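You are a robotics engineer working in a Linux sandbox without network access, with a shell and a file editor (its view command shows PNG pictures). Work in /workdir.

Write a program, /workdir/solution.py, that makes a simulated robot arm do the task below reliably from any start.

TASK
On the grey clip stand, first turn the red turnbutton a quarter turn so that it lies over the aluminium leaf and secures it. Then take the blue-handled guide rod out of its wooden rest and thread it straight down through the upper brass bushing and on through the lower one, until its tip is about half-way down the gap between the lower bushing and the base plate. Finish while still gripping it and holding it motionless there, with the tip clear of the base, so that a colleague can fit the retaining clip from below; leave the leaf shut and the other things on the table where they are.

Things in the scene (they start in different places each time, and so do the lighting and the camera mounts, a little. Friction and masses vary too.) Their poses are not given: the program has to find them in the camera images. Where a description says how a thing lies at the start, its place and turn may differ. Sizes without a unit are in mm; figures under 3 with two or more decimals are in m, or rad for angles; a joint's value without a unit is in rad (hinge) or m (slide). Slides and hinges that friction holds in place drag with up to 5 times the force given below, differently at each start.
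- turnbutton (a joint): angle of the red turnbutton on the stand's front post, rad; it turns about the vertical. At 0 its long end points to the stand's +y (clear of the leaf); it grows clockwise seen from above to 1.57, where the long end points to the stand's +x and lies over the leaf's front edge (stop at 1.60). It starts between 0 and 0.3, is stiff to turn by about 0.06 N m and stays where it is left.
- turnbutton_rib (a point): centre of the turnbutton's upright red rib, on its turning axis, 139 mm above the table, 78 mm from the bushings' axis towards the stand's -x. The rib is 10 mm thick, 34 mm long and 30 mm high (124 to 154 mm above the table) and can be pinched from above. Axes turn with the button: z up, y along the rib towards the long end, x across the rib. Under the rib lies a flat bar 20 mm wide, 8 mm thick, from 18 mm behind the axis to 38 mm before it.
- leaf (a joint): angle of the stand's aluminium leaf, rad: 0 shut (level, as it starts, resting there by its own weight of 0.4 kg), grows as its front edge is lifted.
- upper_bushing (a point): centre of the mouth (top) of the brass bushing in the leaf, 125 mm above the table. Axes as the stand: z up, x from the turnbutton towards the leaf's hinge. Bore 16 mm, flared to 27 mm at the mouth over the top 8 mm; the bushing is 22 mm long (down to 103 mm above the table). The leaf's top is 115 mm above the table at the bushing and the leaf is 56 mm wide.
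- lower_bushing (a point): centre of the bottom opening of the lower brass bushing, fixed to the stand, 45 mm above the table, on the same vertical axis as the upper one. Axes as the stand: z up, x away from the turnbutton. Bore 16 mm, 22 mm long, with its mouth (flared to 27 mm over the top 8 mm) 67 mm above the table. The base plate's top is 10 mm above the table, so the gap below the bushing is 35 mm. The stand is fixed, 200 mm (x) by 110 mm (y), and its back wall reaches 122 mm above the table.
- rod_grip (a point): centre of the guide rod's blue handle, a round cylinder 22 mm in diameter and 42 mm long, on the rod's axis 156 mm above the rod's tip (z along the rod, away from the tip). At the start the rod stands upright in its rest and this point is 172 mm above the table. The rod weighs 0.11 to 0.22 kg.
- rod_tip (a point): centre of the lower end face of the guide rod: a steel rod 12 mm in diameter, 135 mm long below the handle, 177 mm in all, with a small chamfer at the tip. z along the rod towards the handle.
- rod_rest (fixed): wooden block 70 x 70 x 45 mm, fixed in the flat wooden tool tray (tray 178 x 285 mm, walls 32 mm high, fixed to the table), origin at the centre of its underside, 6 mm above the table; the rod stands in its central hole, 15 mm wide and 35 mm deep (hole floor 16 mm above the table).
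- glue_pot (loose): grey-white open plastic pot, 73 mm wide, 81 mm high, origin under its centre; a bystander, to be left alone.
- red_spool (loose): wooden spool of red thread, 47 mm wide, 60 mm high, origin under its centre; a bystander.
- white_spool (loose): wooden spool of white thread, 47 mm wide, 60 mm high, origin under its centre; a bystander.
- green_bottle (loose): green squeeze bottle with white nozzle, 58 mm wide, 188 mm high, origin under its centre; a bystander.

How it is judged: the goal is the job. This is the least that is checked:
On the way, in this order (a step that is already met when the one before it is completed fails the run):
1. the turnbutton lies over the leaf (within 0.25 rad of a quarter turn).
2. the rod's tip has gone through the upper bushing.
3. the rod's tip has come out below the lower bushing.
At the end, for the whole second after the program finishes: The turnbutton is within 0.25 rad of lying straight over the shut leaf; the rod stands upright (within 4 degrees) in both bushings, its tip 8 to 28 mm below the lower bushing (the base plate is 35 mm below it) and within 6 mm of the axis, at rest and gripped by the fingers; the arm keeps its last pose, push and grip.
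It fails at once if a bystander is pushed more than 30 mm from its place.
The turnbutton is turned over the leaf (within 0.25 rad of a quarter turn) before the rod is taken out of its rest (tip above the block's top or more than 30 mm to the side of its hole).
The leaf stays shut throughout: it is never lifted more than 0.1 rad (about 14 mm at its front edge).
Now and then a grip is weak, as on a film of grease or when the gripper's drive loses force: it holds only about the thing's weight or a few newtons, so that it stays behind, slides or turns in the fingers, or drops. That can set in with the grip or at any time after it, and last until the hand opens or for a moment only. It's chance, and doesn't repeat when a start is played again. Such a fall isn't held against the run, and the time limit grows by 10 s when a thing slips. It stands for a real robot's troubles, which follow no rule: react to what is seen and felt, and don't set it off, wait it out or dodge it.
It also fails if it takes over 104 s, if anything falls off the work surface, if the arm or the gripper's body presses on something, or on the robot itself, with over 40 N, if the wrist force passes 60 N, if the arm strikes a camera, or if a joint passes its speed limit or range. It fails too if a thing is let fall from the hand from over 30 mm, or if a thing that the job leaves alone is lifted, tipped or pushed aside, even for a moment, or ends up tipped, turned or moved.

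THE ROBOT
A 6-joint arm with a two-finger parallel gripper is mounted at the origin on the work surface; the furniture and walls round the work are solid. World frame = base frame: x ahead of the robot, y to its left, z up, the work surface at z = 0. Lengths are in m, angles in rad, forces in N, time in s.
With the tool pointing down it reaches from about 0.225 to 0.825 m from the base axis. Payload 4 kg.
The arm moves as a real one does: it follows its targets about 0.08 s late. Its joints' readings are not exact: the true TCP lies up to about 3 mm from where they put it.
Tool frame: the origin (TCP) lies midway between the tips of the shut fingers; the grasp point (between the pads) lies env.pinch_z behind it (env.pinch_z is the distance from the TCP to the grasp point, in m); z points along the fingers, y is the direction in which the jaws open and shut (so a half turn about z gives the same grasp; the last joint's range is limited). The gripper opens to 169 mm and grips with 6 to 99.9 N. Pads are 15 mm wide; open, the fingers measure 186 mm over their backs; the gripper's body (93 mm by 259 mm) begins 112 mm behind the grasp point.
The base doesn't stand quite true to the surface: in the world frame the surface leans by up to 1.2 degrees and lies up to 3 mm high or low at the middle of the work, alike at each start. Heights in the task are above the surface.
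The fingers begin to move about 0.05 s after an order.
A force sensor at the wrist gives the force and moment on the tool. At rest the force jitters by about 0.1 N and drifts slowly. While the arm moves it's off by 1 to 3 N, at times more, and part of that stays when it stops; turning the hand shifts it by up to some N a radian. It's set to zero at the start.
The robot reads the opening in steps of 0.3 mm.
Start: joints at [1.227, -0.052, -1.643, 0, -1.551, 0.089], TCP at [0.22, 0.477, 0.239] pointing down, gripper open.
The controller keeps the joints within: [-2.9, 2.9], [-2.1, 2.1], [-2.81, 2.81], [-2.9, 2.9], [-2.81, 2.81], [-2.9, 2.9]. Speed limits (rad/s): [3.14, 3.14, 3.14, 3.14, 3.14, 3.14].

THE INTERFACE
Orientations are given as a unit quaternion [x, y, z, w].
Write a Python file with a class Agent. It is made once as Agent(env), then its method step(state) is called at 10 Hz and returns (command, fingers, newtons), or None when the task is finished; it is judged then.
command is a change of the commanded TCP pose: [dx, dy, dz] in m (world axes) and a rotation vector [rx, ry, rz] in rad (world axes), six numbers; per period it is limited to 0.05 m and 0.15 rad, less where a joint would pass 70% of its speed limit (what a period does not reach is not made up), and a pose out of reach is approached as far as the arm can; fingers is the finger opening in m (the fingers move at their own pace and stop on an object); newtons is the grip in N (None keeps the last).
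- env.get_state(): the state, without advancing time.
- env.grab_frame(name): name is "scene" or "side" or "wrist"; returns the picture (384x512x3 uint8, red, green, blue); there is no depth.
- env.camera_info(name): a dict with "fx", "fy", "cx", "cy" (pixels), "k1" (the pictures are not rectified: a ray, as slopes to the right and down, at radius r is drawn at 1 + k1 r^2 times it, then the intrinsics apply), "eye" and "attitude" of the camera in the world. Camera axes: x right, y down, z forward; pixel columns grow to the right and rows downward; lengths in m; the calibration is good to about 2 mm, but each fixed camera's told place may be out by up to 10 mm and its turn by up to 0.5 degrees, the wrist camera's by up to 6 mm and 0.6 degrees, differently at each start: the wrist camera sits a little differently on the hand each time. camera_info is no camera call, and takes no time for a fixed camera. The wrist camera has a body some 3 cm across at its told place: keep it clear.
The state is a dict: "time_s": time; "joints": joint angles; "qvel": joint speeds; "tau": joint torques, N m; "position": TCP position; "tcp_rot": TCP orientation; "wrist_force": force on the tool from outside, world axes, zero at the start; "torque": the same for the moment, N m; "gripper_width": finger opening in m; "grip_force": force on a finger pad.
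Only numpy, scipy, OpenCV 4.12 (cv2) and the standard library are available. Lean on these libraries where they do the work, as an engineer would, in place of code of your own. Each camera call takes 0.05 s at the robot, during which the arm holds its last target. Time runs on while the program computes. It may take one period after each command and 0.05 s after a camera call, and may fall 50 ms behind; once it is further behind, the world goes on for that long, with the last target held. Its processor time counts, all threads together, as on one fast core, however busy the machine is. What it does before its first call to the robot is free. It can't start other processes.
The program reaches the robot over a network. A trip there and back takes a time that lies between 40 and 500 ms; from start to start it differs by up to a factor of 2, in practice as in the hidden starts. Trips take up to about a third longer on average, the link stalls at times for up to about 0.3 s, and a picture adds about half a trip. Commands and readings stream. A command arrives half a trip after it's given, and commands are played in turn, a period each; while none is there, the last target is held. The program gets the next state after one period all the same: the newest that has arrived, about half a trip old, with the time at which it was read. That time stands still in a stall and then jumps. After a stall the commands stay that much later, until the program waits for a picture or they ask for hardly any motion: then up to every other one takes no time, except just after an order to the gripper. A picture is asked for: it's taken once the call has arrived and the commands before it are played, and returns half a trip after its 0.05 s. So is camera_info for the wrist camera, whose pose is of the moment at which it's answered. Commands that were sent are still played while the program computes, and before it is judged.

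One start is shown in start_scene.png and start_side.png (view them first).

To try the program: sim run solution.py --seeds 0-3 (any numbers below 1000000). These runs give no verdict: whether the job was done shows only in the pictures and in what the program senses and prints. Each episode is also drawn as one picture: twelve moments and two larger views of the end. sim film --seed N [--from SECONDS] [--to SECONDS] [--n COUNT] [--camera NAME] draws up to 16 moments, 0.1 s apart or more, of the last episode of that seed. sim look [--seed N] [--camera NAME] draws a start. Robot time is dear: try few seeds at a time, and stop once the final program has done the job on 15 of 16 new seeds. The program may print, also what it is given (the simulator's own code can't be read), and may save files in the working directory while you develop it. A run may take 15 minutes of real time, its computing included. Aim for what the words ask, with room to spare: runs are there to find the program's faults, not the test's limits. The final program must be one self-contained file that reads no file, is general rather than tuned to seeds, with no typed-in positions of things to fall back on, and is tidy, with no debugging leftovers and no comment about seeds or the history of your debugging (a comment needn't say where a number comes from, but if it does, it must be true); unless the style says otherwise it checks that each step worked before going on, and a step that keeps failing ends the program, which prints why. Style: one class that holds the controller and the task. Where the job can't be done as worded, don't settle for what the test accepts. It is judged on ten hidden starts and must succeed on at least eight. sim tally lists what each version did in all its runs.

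View /workdir/start_scene.png

View /workdir/start_side.png

```bash
cd /workdir; ls -la; sim --help; sim run --help; sim look --help; sim film --help; nproc; python3 -V
```

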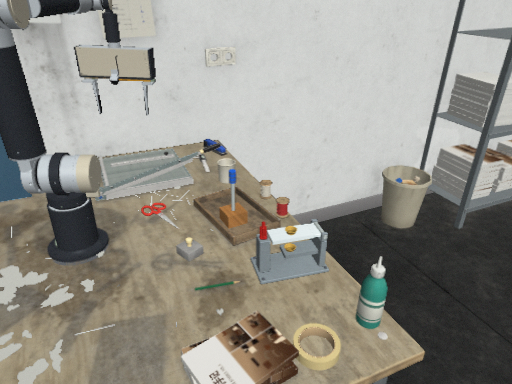

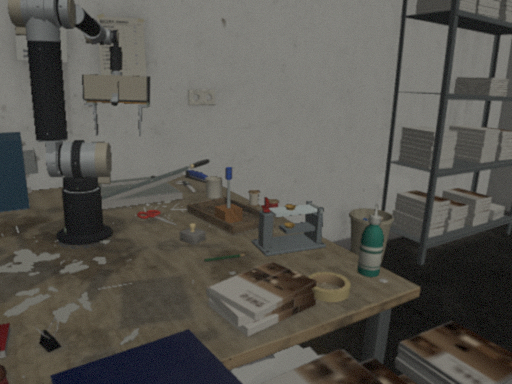

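```text
total 648
drwxr-xr-x  3 agent agent   4096 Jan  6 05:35 .
drwxr-xr-x 23 root  root    4096 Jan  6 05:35 ..
drwxr-xr-x  2 agent agent   4096 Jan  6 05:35 pics
-rw-r--r--  1 agent agent 315020 Jan  1  1970 start_scene.png
-rw-r--r--  1 agent agent 333577 Jan  1  1970 start_side.png
usage: sim [-h] {run,look,film,tally} ...

positional arguments:
  {run,look,film,tally}

options:
  -h, --help            show this help message and exit
usage: sim run [-h] [--seeds SEEDS] [--film] program

positional arguments:
  program

options:
  -h, --help     show this help message and exit
  --seeds SEEDS
  --film
usage: sim look [-h] [--seed SEED] [--camera CAMERA]

options:
  -h, --help       show this help message and exit
  --seed SEED
  --camera CAMERA
usage: sim film [-h] [--seed SEED] [--from START] [--to STOP] [--n N]
                [--camera CAMERA]

options:
  -h, --help       show this help message and exit
  --seed SEED
  --from START
  --to STOP
  --n N
  --camera CAMERA
4
Python 3.13.15
```

```bash
cd /workdir; mkdir -p dev; cat > dev/p0.py <<'E'
import numpy as np, cv2, pickle, time, os
class Agent:
    def __init__(s, env):
        s.env=env
    def step(s, st):
        e=s.env
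        print(st, e.pinch_z, [a for a in dir(e) if not a.startswith('_')])
        d={}
        for n in ('scene','side','wrist'):
            d[n]=(e.grab_frame(n), e.camera_info(n)); print(n,d[n][1], e.get_state()['time_s'])
        pickle.dump(d,open('/workdir/dev/start_%d.pkl'%(time.time()*1000),'wb'))
        return None
E
sim run dev/p0.py --seeds 0-1; for i in 2 3 4 5 6 7; do sim look --seed $i --camera scene; done; ls pics dev
```

```text
seed 0: ran (2.68 s)
  peaks (forces smoothed over 0.04 s; joint_speed as a share of its limit): {'wrist_N': 0.03, 'joint_speed': 0.0}
  printed:
    {'time_s': 0.0, 'joints': array([ 1.22832986, -0.05252622, -1.64533848,  0.00344019, -1.54921139,
            0.08719238]), 'qvel': array([ 0.00072516, -0.00074675, -0.00228876, -0.0007292 , -0.00109579,
           -0.00014005]), 'tau': array([-3.67803997e-01, -2.46579368e+01,  2.21735226e+01, -1.37026648e+00,
           -1.66371039e-02,  6.57699797e-03]), 'position': array([0.21810241, 0.47718144, 0.23717601]), 'tcp_rot': array([ 0.84161292,  0.54007841, -0.00122186, -0.00122915]), 'wrist_force': array([0., 0., 0.]), 'torque': array([-3.52908467e-05, -4.96553488e-04,  3.00370369e-04]), 'grip_force': 0.0, 'gripper_width': 0.169128} 0.0115 ['MotionError', 'camera_info', 'get_state', 'grab_frame', 'pinch_z']
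    scene {'fx': 387.06123539152145, 'fy': 387.06123539152145, 'cx': 261.07396226295464, 'cy': 187.38993484815032, 'k1': 0.04446069460023666, 'eye': array([ 0.09607306, -1.10785595,  0.70259969]), 'attitude': array([ 0.83684674, -0.19903361,  0.09157828, -0.50168375])} 0.2667
    side {'fx': 401.2090963896132, 'fy': 401.2090963896132, 'cx': 252.77742923884028, 'cy': 192.4907365355584, 'k1': -0.07465183056912629, 'eye': array([-0.14411992, -1.21714381,  0.468375  ]), 'attitude': array([ 0.75933382, -0.23548911,  0.15468329, -0.58654079])} 0.65
    wrist {'fx': 272.5105842464967, 'fy': 272.5105842464967, 'cx': 257.3881719777767, 'cy': 193.832626718084, 'k1': 0.014192850714912985, 'eye': array([0.25878715, 0.5374767 , 0.46009819]), 'attitude': array([ 0.97164155, -0.2114559 , -0.02379467,  0.103116  ])} 1.2667
seed 1: ran (2.68 s)
  peaks (forces smoothed over 0.04 s; joint_speed as a share of its limit): {'wrist_N': 0.03, 'joint_speed': 0.0}
  printed:
    {'time_s': 0.0, 'joints': array([ 1.22833143, -0.05252478, -1.64534067,  0.00343863, -1.54921095,
            0.08719654]), 'qvel': array([-5.95922230e-04,  1.84519317e-04, -2.00699210e-03, -1.36175043e-05,
            2.58035996e-03,  1.52684558e-03]), 'tau': array([-3.65894775e-01, -2.46694818e+01,  2.21778801e+01, -1.36895899e+00,
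           -6.90813091e-03,  1.12540709e-02]), 'position': array([0.218102  , 0.47718091, 0.23717415]), 'tcp_rot': array([ 0.84161361,  0.54007734, -0.00122265, -0.00122756]), 'wrist_force': array([0., 0., 0.]), 'torque': array([0.00575534, 0.00383667, 0.00216867]), 'grip_force': 0.0, 'gripper_width': 0.169128} 0.0115 ['MotionError', 'camera_info', 'get_state', 'grab_frame', 'pinch_z']
    scene {'fx': 387.06123539152145, 'fy': 387.06123539152145, 'cx': 261.07396226295464, 'cy': 187.38993484815032, 'k1': 0.04446069460023666, 'eye': array([ 0.11395878, -1.08829271,  0.7013649 ]), 'attitude': array([ 0.83892088, -0.19136411,  0.10321994, -0.49893604])} 0.2583
    side {'fx': 401.2090963896132, 'fy': 401.2090963896132, 'cx': 252.77742923884028, 'cy': 192.4907365355584, 'k1': -0.07465183056912629, 'eye': array([-0.12611425, -1.21276511,  0.49185972]), 'attitude': array([ 0.77155186, -0.2310462 ,  0.15420915, -0.5723154 ])} 0.65
    wrist {'fx': 272.5105842464967, 'fy': 272.5105842464967, 'cx': 257.3881719777767, 'cy': 193.832626718084, 'k1': 0.014192850714912985, 'eye': array([0.25878068, 0.53748062, 0.46009603]), 'attitude': array([ 0.97164155, -0.2114559 , -0.02379467,  0.103116  ])} 1.275
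2 run
picture: /workdir/pics/look_1.png
picture: /workdir/pics/look_2.png
picture: /workdir/pics/look_3.png
picture: /workdir/pics/look_4.png
picture: /workdir/pics/look_5.png
picture: /workdir/pics/look_6.png
dev:
p0.py
start_1799215647273.pkl
start_1799215647347.pkl

pics:
look_1.png
look_2.png
look_3.png
look_4.png
look_5.png
look_6.png
```

```bash
cd /workdir; python3 -c "
import cv2,numpy as np,pickle,glob
im=[cv2.imread(f'pics/look_{i}.png') for i in range(1,7)];print(im[0].shape)
cv2.imwrite('dev/a.png',np.vstack([np.hstack(im[:3]),np.hstack(im[3:])]))
r=[]
for f in sorted(glob.glob('dev/start*.pkl')):
  d=pickle.load(open(f,'rb'));r.append(np.hstack([d[n][0][...,::-1] for n in d]))
cv2.imwrite('dev/b.png',np.vstack(r))
from scipy.spatial.transform import Rotation as R
T=R.from_quat([ 0.84161292,  0.54007841, -0.00122186, -0.00122915]);c=d['wrist'][1]
print(T.as_matrix(),T.inv().apply(c['eye']-[0.218102  , 0.47718091, 0.23717415]),(T.inv()*R.from_quat(c['attitude'])).as_matrix())
"
```

View /workdir/dev/a.png

View /workdir/dev/b.png

```text
(384, 512, 3)
[[ 4.16627636e-01  9.09070932e-01 -3.38434108e-03]
 [ 9.09076939e-01 -4.16627600e-01  7.49136629e-04]
 [-7.28991570e-04 -3.38873745e-03 -9.99993992e-01]] [ 0.07160156  0.01110937 -0.22301523] [[ 8.82194791e-04 -9.77757480e-01 -2.09736816e-01]
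 [ 9.99999323e-01  7.03472154e-04  9.26728253e-04]
 [-7.58571472e-04 -2.09737492e-01  9.77757439e-01]]
```

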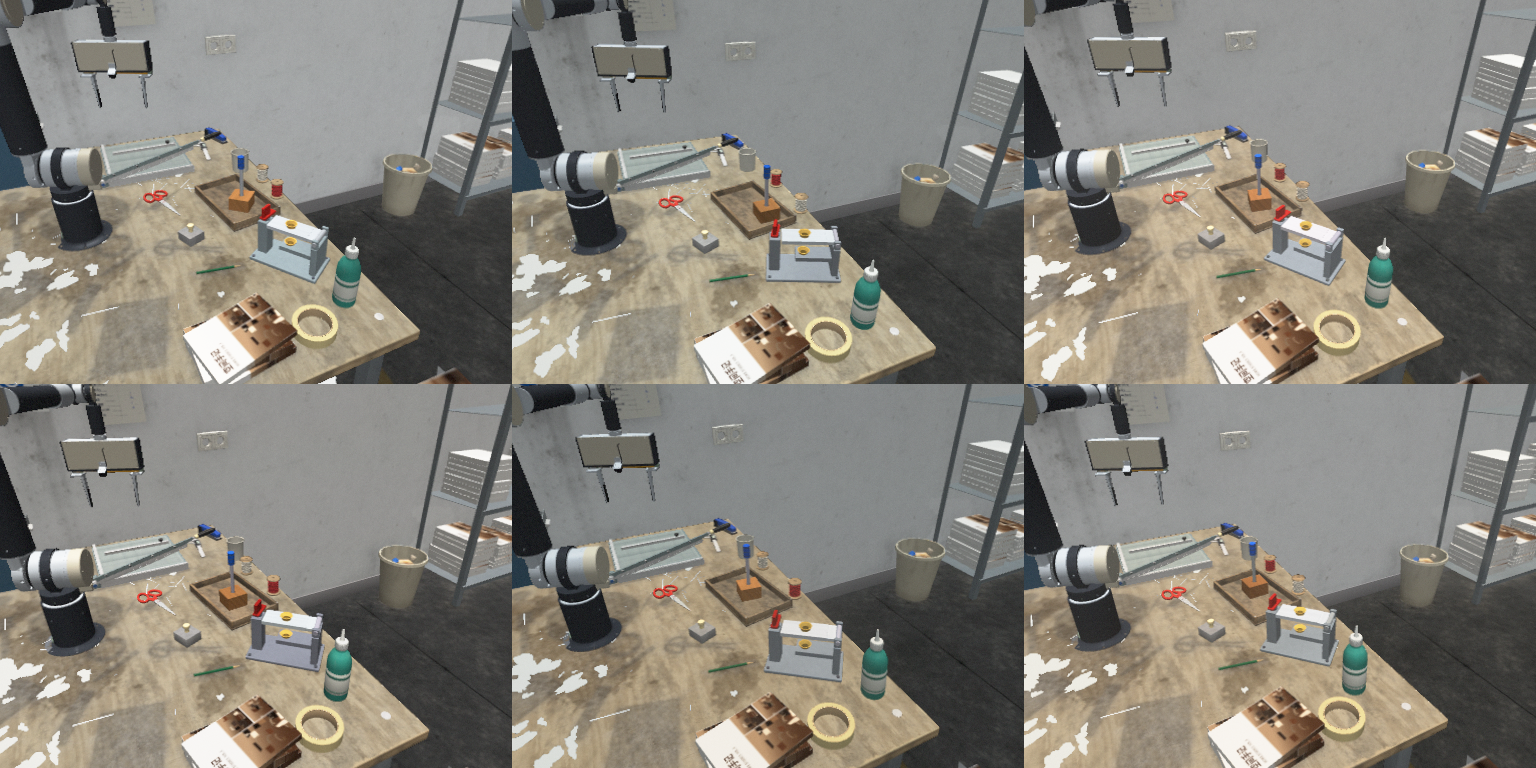

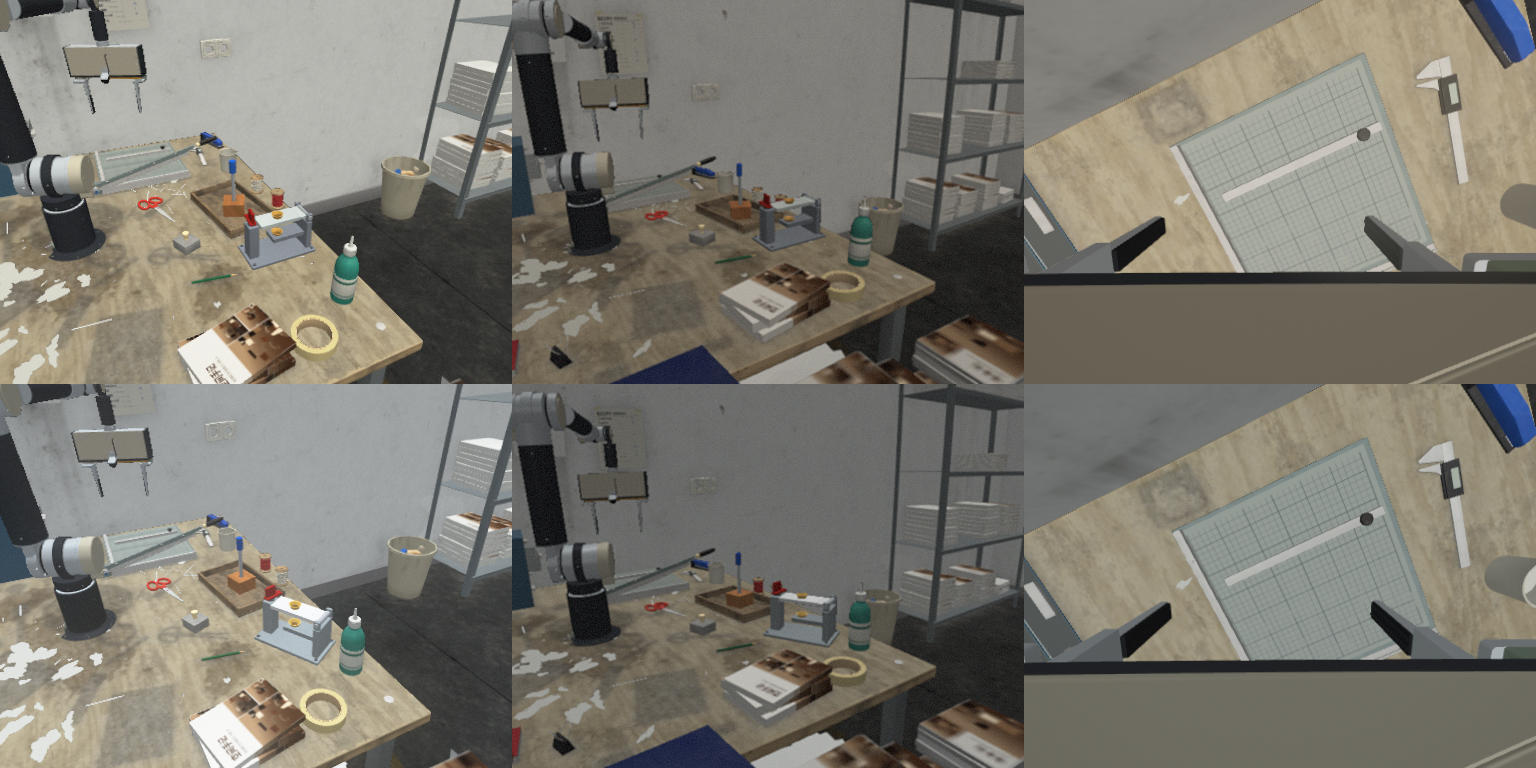

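```bash
cd /workdir; cat > dev/c.py <<'E'
import cv2,numpy as np,pickle,glob
from scipy.spatial.transform import Rotation as R
def ray(c,uv):
    K=np.array([[c['fx'],0,c['cx']],[0,c['fy'],c['cy']],[0,0,1]])
    p=cv2.undistortPoints(np.array(uv,float).reshape(-1,1,2),K,np.array([c['k1'],0,0,0])).reshape(-1,2)
    return R.from_quat(c['attitude']).apply(np.c_[p,np.ones(len(p))])
def onz(c,uv,z):
    r=ray(c,uv);return c['eye']+r*((z-c['eye'][2])/r[:,2:])
out=[]
for f in sorted(glob.glob('dev/start*.pkl')):
  d=pickle.load(open(f,'rb'))
  row=[]
  for n in('scene','side'):
    im,c=d[n];h=cv2.cvtColor(im,cv2.COLOR_RGB2HSV)
    row.append(cv2.resize(im[130:290,180:380,::-1],None,fx=4,fy=4,interpolation=cv2.INTER_NEAREST))
    if n=='side':continue
    H,S,V=cv2.split(h)
    for nm,m,z in(('blue',(H>100)&(H<125)&(S>130)&(V>50),.172),('red',((H<6)|(H>172))&(S>140)&(V>50),.139),('brass',(H>15)&(H<30)&(S>130)&(V>80),.122)):
      k,l,s,ce=cv2.connectedComponentsWithStats(m.astype('u1'))
      for i in range(1,k):
        if s[i,4]>10:print(nm,s[i],onz(c,ce[i],z).round(3),np.median(h[l==i],0))
  out.append(np.hstack(row))
cv2.imwrite('dev/a.png',np.vstack(out))
E
python3 dev/c.py
```

View /workdir/dev/a.png

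```text
blue [201 132  11   7  38] [[0.505 0.26  0.172]] [112. 162. 153.]
blue [213 139   9   6  38] [[0.52  0.173 0.172]] [111. 176. 145.]
blue [229 160   7  14  73] [[ 0.492 -0.042  0.172]] [109. 201. 148.]
blue [396 169   5   4  13] [[ 0.928 -0.303  0.172]] [108. 170. 177.]
red [273 195  10  12 106] [[ 0.548 -0.246  0.139]] [  1.  173.  135.5]
red [138 197  25  13 148] [[ 0.221 -0.095  0.139]] [  2. 190. 215.]
red [244 209  12  17 115] [[ 0.444 -0.292  0.139]] [  1. 204. 136.]
brass [110  77  31   2  50] [[0.403 1.62  0.122]] [ 19.  158.5 110.5]
brass [272 211  11   7  63] [[ 0.527 -0.285  0.122]] [ 19. 161. 196.]
brass [272 228  10   7  61] [[ 0.489 -0.356  0.122]] [ 19. 160. 194.]
blue [208 131  10   4  20] [[0.511 0.283 0.172]] [113.  147.5 193. ]
blue [220 136   8   6  30] [[0.525 0.196 0.172]] [112.  143.  161.5]
blue [236 153   6   4  18] [[0.52  0.031 0.172]] [110.  176.5 220. ]
blue [237 157   5   9  30] [[ 0.501 -0.02   0.172]] [111.  147.5 134. ]
blue [401 165   6   3  15] [[ 0.92  -0.315  0.172]] [108. 165. 197.]
red [147 194  24  12 115] [[ 0.216 -0.08   0.139]] [  3. 163. 213.]
red [266 201   9  11  34] [[ 0.489 -0.265  0.139]] [  2.  154.5 154. ]
red [264 206  18  10  62] [[ 0.483 -0.301  0.139]] [  1.  163.5 176.5]
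brass [127  77  20   1  20] [[0.451 1.718 0.122]] [ 18. 143. 130.]
brass [290 217  10   7  47] [[ 0.525 -0.345  0.122]] [ 21. 136. 215.]
brass [289 235  11   7  43] [[ 0.484 -0.414  0.122]] [ 21. 136. 217.]
```

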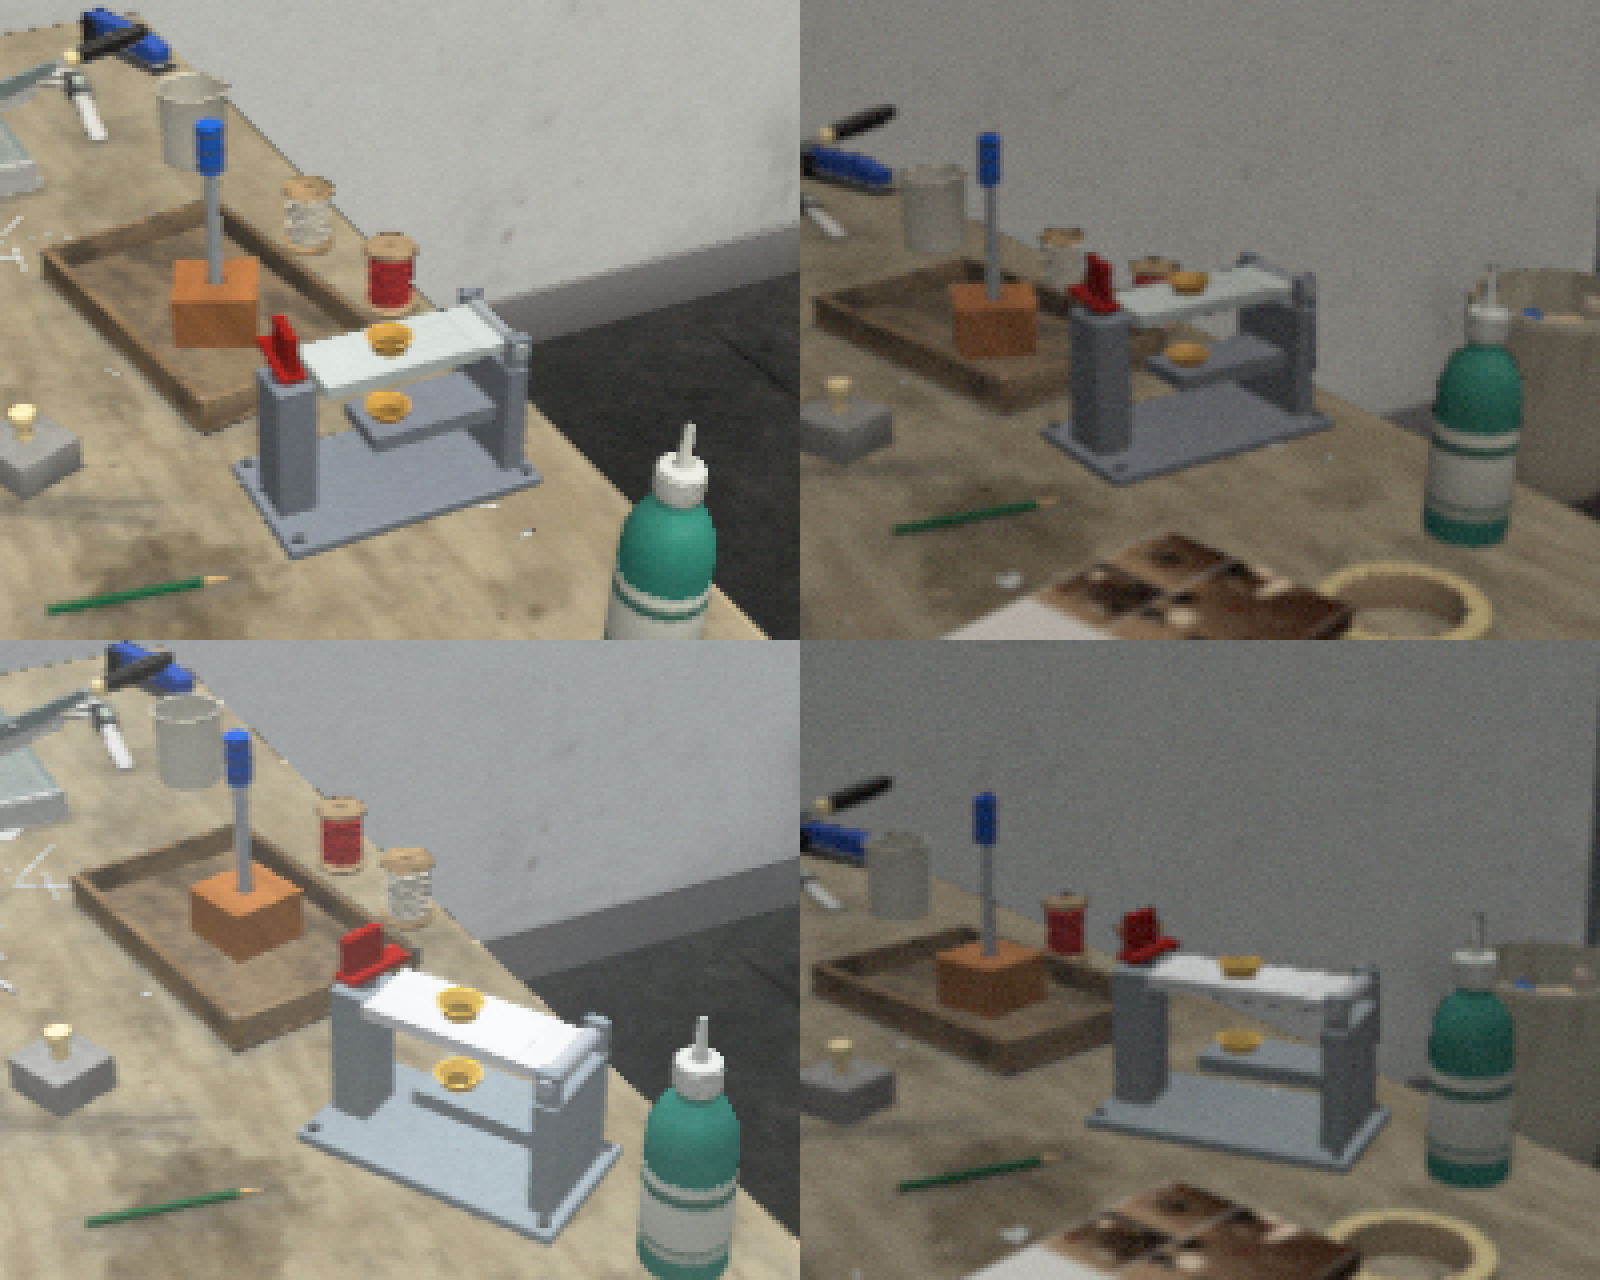

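```bash
cd /workdir; cat > dev/p1.py <<'E'
import numpy as np, cv2, pickle, time
from scipy.spatial.transform import Rotation as R
def ray(c,uv):
    K=np.array([[c['fx'],0,c['cx']],[0,c['fy'],c['cy']],[0,0,1]])
    p=cv2.undistortPoints(np.array(uv,float).reshape(-1,1,2),K,np.array([c['k1'],0,0,0])).reshape(-1,2)
    return R.from_quat(c['attitude']).apply(np.c_[p,np.ones(len(p))])
def onz(c,uv,z):
    r=ray(c,uv);return (c['eye']+r*((z-c['eye'][2])/r[:,2:]))[0]
def down(h): return R.from_euler('z',h)*R.from_euler('x',np.pi)
class Agent:
    def __init__(s, env):
        s.env=env; s.g=s.run(); s.log=[]; s.views=[]
    def step(s, st):
        s.st=st; s.log.append(st)
        return next(s.g,None)
    def move(s,p,r,v=.3,w=1.0):
        d=np.array(p)-s.p; rv=(r*s.r.inv()).as_rotvec()
        n=int(np.ceil(max(np.linalg.norm(d)/v*15,np.linalg.norm(rv)/w*15,5)))
        t=np.linspace(0,1,n+1)
        for k in np.diff(t*t*(3-2*t)): yield np.r_[d*k,rv*k],s.w,30
        s.p=np.array(p);s.r=r
        for i in range(6): yield np.zeros(6),s.w,30
        print(s.st['time_s'],((s.st['position']-p)*1e3).round(2),(R.from_quat(s.st['tcp_rot'])*r.inv()).as_rotvec().round(4),s.st['joints'].round(2),s.st['wrist_force'].round(2),s.st['torque'].round(3))
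    def look(s):
        im=s.env.grab_frame('wrist');c=s.env.camera_info('wrist');s.views.append((im,c,s.env.get_state()))
    def run(s):
        s.p=s.st['position'];s.r=R.from_quat(s.st['tcp_rot']);s.w=.169
        im=s.env.grab_frame('scene');c=s.env.camera_info('scene')
        H,S,V=cv2.split(cv2.cvtColor(im,cv2.COLOR_RGB2HSV))
        def f(m,z,ref):
            k,l,st,ce=cv2.connectedComponentsWithStats(cv2.morphologyEx(m.astype('u1'),cv2.MORPH_CLOSE,np.ones((3,3))))
            return min([onz(c,ce[i],z) for i in range(1,k) if st[i,4]>20],key=lambda p:np.linalg.norm(p[:2]-ref))
        rod=f((H>100)&(H<125)&(S>110)&(V>50),.172,[.5,-.03]); b=f((H>15)&(H<30)&(S>115)&(V>150),.122,[.55,-.25])
        print(rod,b)
        def over(p,h,z,back): return np.array([p[0]-back*np.cos(h),p[1]-back*np.sin(h),z]),down(h)
        yield from s.move(s.p+[0,0,.05],s.r)
        for h,z,bk in((0,.28,.07),(0,.22,.07),(0,.22,0),(0,.165,0),(0,.22,0),(1.5,.22,0)):
            yield from s.move(*over(rod,h,z,bk)); s.look();s.w=.06
        for h,z,bk in((1.5,.22,.0),(1.5,.18,.0),(0,.18,.0),(-1.5,.18,0),(-.4,.18,.072),(-.4,.25,.072)):
            yield from s.move(*over(b,h,z,bk)); s.look();s.w=.1
        s.w=0
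        yield from s.move(s.p,s.r); s.look()
        pickle.dump((s.views,s.log),open('/workdir/dev/v_%d.pkl'%(c['eye'][0]*1e5),'wb'))
E
sim run dev/p1.py --seeds 0-1; python3 -c "
import cv2,numpy as np,pickle,glob
for j,f in enumerate(sorted(glob.glob('dev/v_*.pkl'))):
  v,l=pickle.load(open(f,'rb'));im=[x[0][:290,:,::-1] for x in v];del im[4]
  cv2.imwrite('dev/%s.png'%'ab'[j],np.vstack([np.hstack(im[i:i+3]) for i in range(0,12,3)]))
"; ls dev
```

View /workdir/dev/a.png

```text
seed 0: ran (35.88 s)
  peaks (forces smoothed over 0.04 s; joint_speed as a share of its limit): {'wrist_N': 5.55, 'joint_speed': 0.31}
  printed:
    [ 0.50634562 -0.00403665  0.172     ] [ 0.52380539 -0.34658335  0.122     ]
    1.3667 [ 2.01 -0.6   1.54] [-0.0003 -0.0034 -0.003 ] [ 1.23 -0.05 -1.55  0.   -1.64  0.09] [-0.1   0.32 -0.11] [ 0.004 -0.002 -0.005]
    4.6917 [1.7  0.3  1.32] [-0.0039  0.     -0.0008] [ 0.1  -0.27 -1.75 -0.   -1.65  0.1 ] [ 3.37 -1.2  -0.19] [ 0.13  -0.115 -0.043]
    6.4333 [ 2.3  -0.52  1.64] [-0.0031 -0.0014 -0.0032] [ 0.1  -0.27 -1.87 -0.   -1.54  0.1 ] [ 3.67 -3.38  0.06] [-0.104 -0.124 -0.039]
    8.1833 [ 1.23 -0.64  1.33] [-0.0033  0.0005 -0.0032] [ 0.09 -0.09 -1.71 -0.   -1.52  0.09] [ 3.44 -3.48 -0.  ] [-0.117 -0.104 -0.04 ]
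    9.9083 [ 2.02 -0.81  1.07] [-0.0043 -0.0001 -0.0031] [ 0.09 -0.08 -1.8  -0.   -1.42  0.09] [ 3.63 -3.71  0.1 ] [-0.13  -0.137 -0.046]
    11.65 [ 2.04 -0.51  1.59] [-0.0031 -0.0012 -0.0031] [ 0.09 -0.09 -1.71 -0.   -1.52  0.09] [ 3.69 -3.24 -0.05] [-0.103 -0.117 -0.047]
    15.1833 [ 2.39 -0.65  1.76] [ 0.0003 -0.0038 -0.0015] [ 0.08 -0.1  -1.71 -0.   -1.52 -1.42] [-1.78  0.2  -0.02] [0.002 0.07  0.006]
    18.25 [1.33 0.01 1.39] [ 0.0015 -0.0015 -0.0026] [-0.51  0.21 -1.4   0.   -1.53 -2.01] [-1.64 -0.05  0.08] [0.001 0.047 0.006]
    20.0167 [ 2.13 -0.66  1.13] [ 0.0007 -0.0033 -0.0033] [-0.51  0.21 -1.47  0.   -1.46 -2.01] [-1.65  0.18  0.13] [0.01  0.07  0.005]
    23.55 [ 1.96 -0.51  0.59] [-0.0029 -0.0004 -0.0047] [-0.51  0.21 -1.47 -0.   -1.46 -0.5 ] [ 3.69 -3.17  0.2 ] [-0.102 -0.127 -0.041]
    27.325 [ 2.11 -0.63  1.58] [-0.002   0.0036 -0.0029] [-0.51  0.22 -1.46 -0.   -1.46  1.  ] [ 0.88 -8.67  0.05] [-0.288 -0.03  -0.08 ]
    30.15 [ 2.48 -0.44  1.56] [-0.0026  0.0004 -0.0051] [-0.52  0.04 -1.65 -0.   -1.44 -0.12] [ 3.53 -5.25  0.27] [-0.16  -0.126 -0.063]
    32.0333 [ 1.73 -0.55  1.42] [-0.0038  0.0006 -0.0034] [-0.52  0.03 -1.54 -0.   -1.57 -0.12] [ 3.92 -5.19  0.  ] [-0.16  -0.132 -0.067]
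    33.8 [ 1.95 -0.68  1.33] [-0.0036  0.001  -0.0031] [-0.52  0.03 -1.54 -0.   -1.57 -0.12] [ 3.84 -5.25  0.07] [-0.17  -0.136 -0.057]
seed 1: ran (35.07 s)
  peaks (forces smoothed over 0.04 s; joint_speed as a share of its limit): {'wrist_N': 2.22, 'joint_speed': 0.31}
  printed:
    [ 0.49275331 -0.04089615  0.172     ] [ 0.52771148 -0.28255954  0.122     ]
    1.3667 [ 1.97 -0.57  1.49] [-0.0003 -0.0032 -0.003 ] [ 1.23 -0.05 -1.55  0.   -1.64  0.09] [0.04 0.09 0.17] [ 0.005  0.001 -0.002]
    4.7583 [ 1.67 -0.09  1.32] [-0.004   0.0002 -0.0019] [ 0.02 -0.3  -1.78 -0.   -1.66  0.02] [-3.2  -0.34  0.  ] [ 0.005  0.017 -0.02 ]
    6.5167 [ 2.32 -0.54  1.67] [-0.0031 -0.0015 -0.0032] [ 0.01 -0.3  -1.89 -0.   -1.55  0.02] [-3.53 -0.17  0.13] [ 0.006  0.02  -0.017]
    8.25 [ 1.38 -0.45  1.31] [-0.0032  0.0003 -0.0031] [ 0.01 -0.12 -1.74 -0.   -1.52  0.02] [-3.26 -0.12 -0.09] [ 0.013  0.003 -0.004]
    9.9833 [ 2.09 -0.61  1.19] [-0.0034 -0.0004 -0.0028] [ 0.01 -0.11 -1.83 -0.   -1.42  0.02] [-3.45 -0.03  0.17] [ 0.004  0.014 -0.022]
    11.7083 [ 2.02 -0.62  1.56] [-0.0034 -0.0012 -0.0033] [ 0.01 -0.12 -1.74 -0.   -1.52  0.02] [-3.16 -0.24 -0.07] [ 0.002  0.024 -0.018]
    15.2417 [ 2.59 -0.69  2.  ] [ 0.0002 -0.0042 -0.0016] [ 0.01 -0.12 -1.74  0.   -1.52 -1.49] [ 0.86  0.87 -0.11] [ 0.009  0.006 -0.001]
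    17.8167 [1.31 0.27 1.39] [ 0.0016 -0.0013 -0.0023] [-0.41  0.13 -1.48  0.   -1.52 -1.91] [ 0.76  1.04 -0.26] [ 0.006  0.005 -0.01 ]
    19.5833 [ 2.15 -0.52  1.18] [ 0.0009 -0.0033 -0.0031] [-0.41  0.14 -1.55  0.   -1.45 -1.91] [1.   0.81 0.06] [ 0.011  0.008 -0.011]
    23.1167 [ 1.8  -0.58  0.81] [-0.0032 -0.0004 -0.0047] [-0.41  0.14 -1.55 -0.   -1.45 -0.41] [-3.24 -0.03  0.16] [ 0.01   0.011 -0.016]
    26.65 [ 2.17 -0.43  1.44] [-0.0017  0.0036 -0.0028] [-0.41  0.15 -1.54 -0.   -1.46  1.09] [-4.58  3.74  0.16] [ 0.024  0.018 -0.088]
    29.575 [ 2.31 -0.21  1.34] [-0.0022  0.0004 -0.0015] [-0.41 -0.03 -1.73 -0.   -1.44 -0.01] [-4.04  0.54  0.3 ] [ 0.004  0.021 -0.036]
    31.3 [ 1.76 -0.6   1.41] [-0.0038  0.0005 -0.0033] [-0.41 -0.04 -1.61 -0.   -1.57 -0.01] [-4.21  0.51  0.02] [ 0.013  0.023 -0.038]
    33.0333 [ 2.02 -0.72  1.34] [-0.0037  0.0008 -0.0031] [-0.41 -0.04 -1.61 -0.   -1.57 -0.01] [-4.33  0.46 -0.01] [ 0.007  0.018 -0.043]
seed 0 drawn, picture: /workdir/pics/film_4_0.png
seed 1 drawn, picture: /workdir/pics/film_4_1.png
2 run
a.png
b.png
c.py
p0.py
p1.py
start_1799215647273.pkl
start_1799215647347.pkl
v_11395.pkl
v_9607.pkl
```

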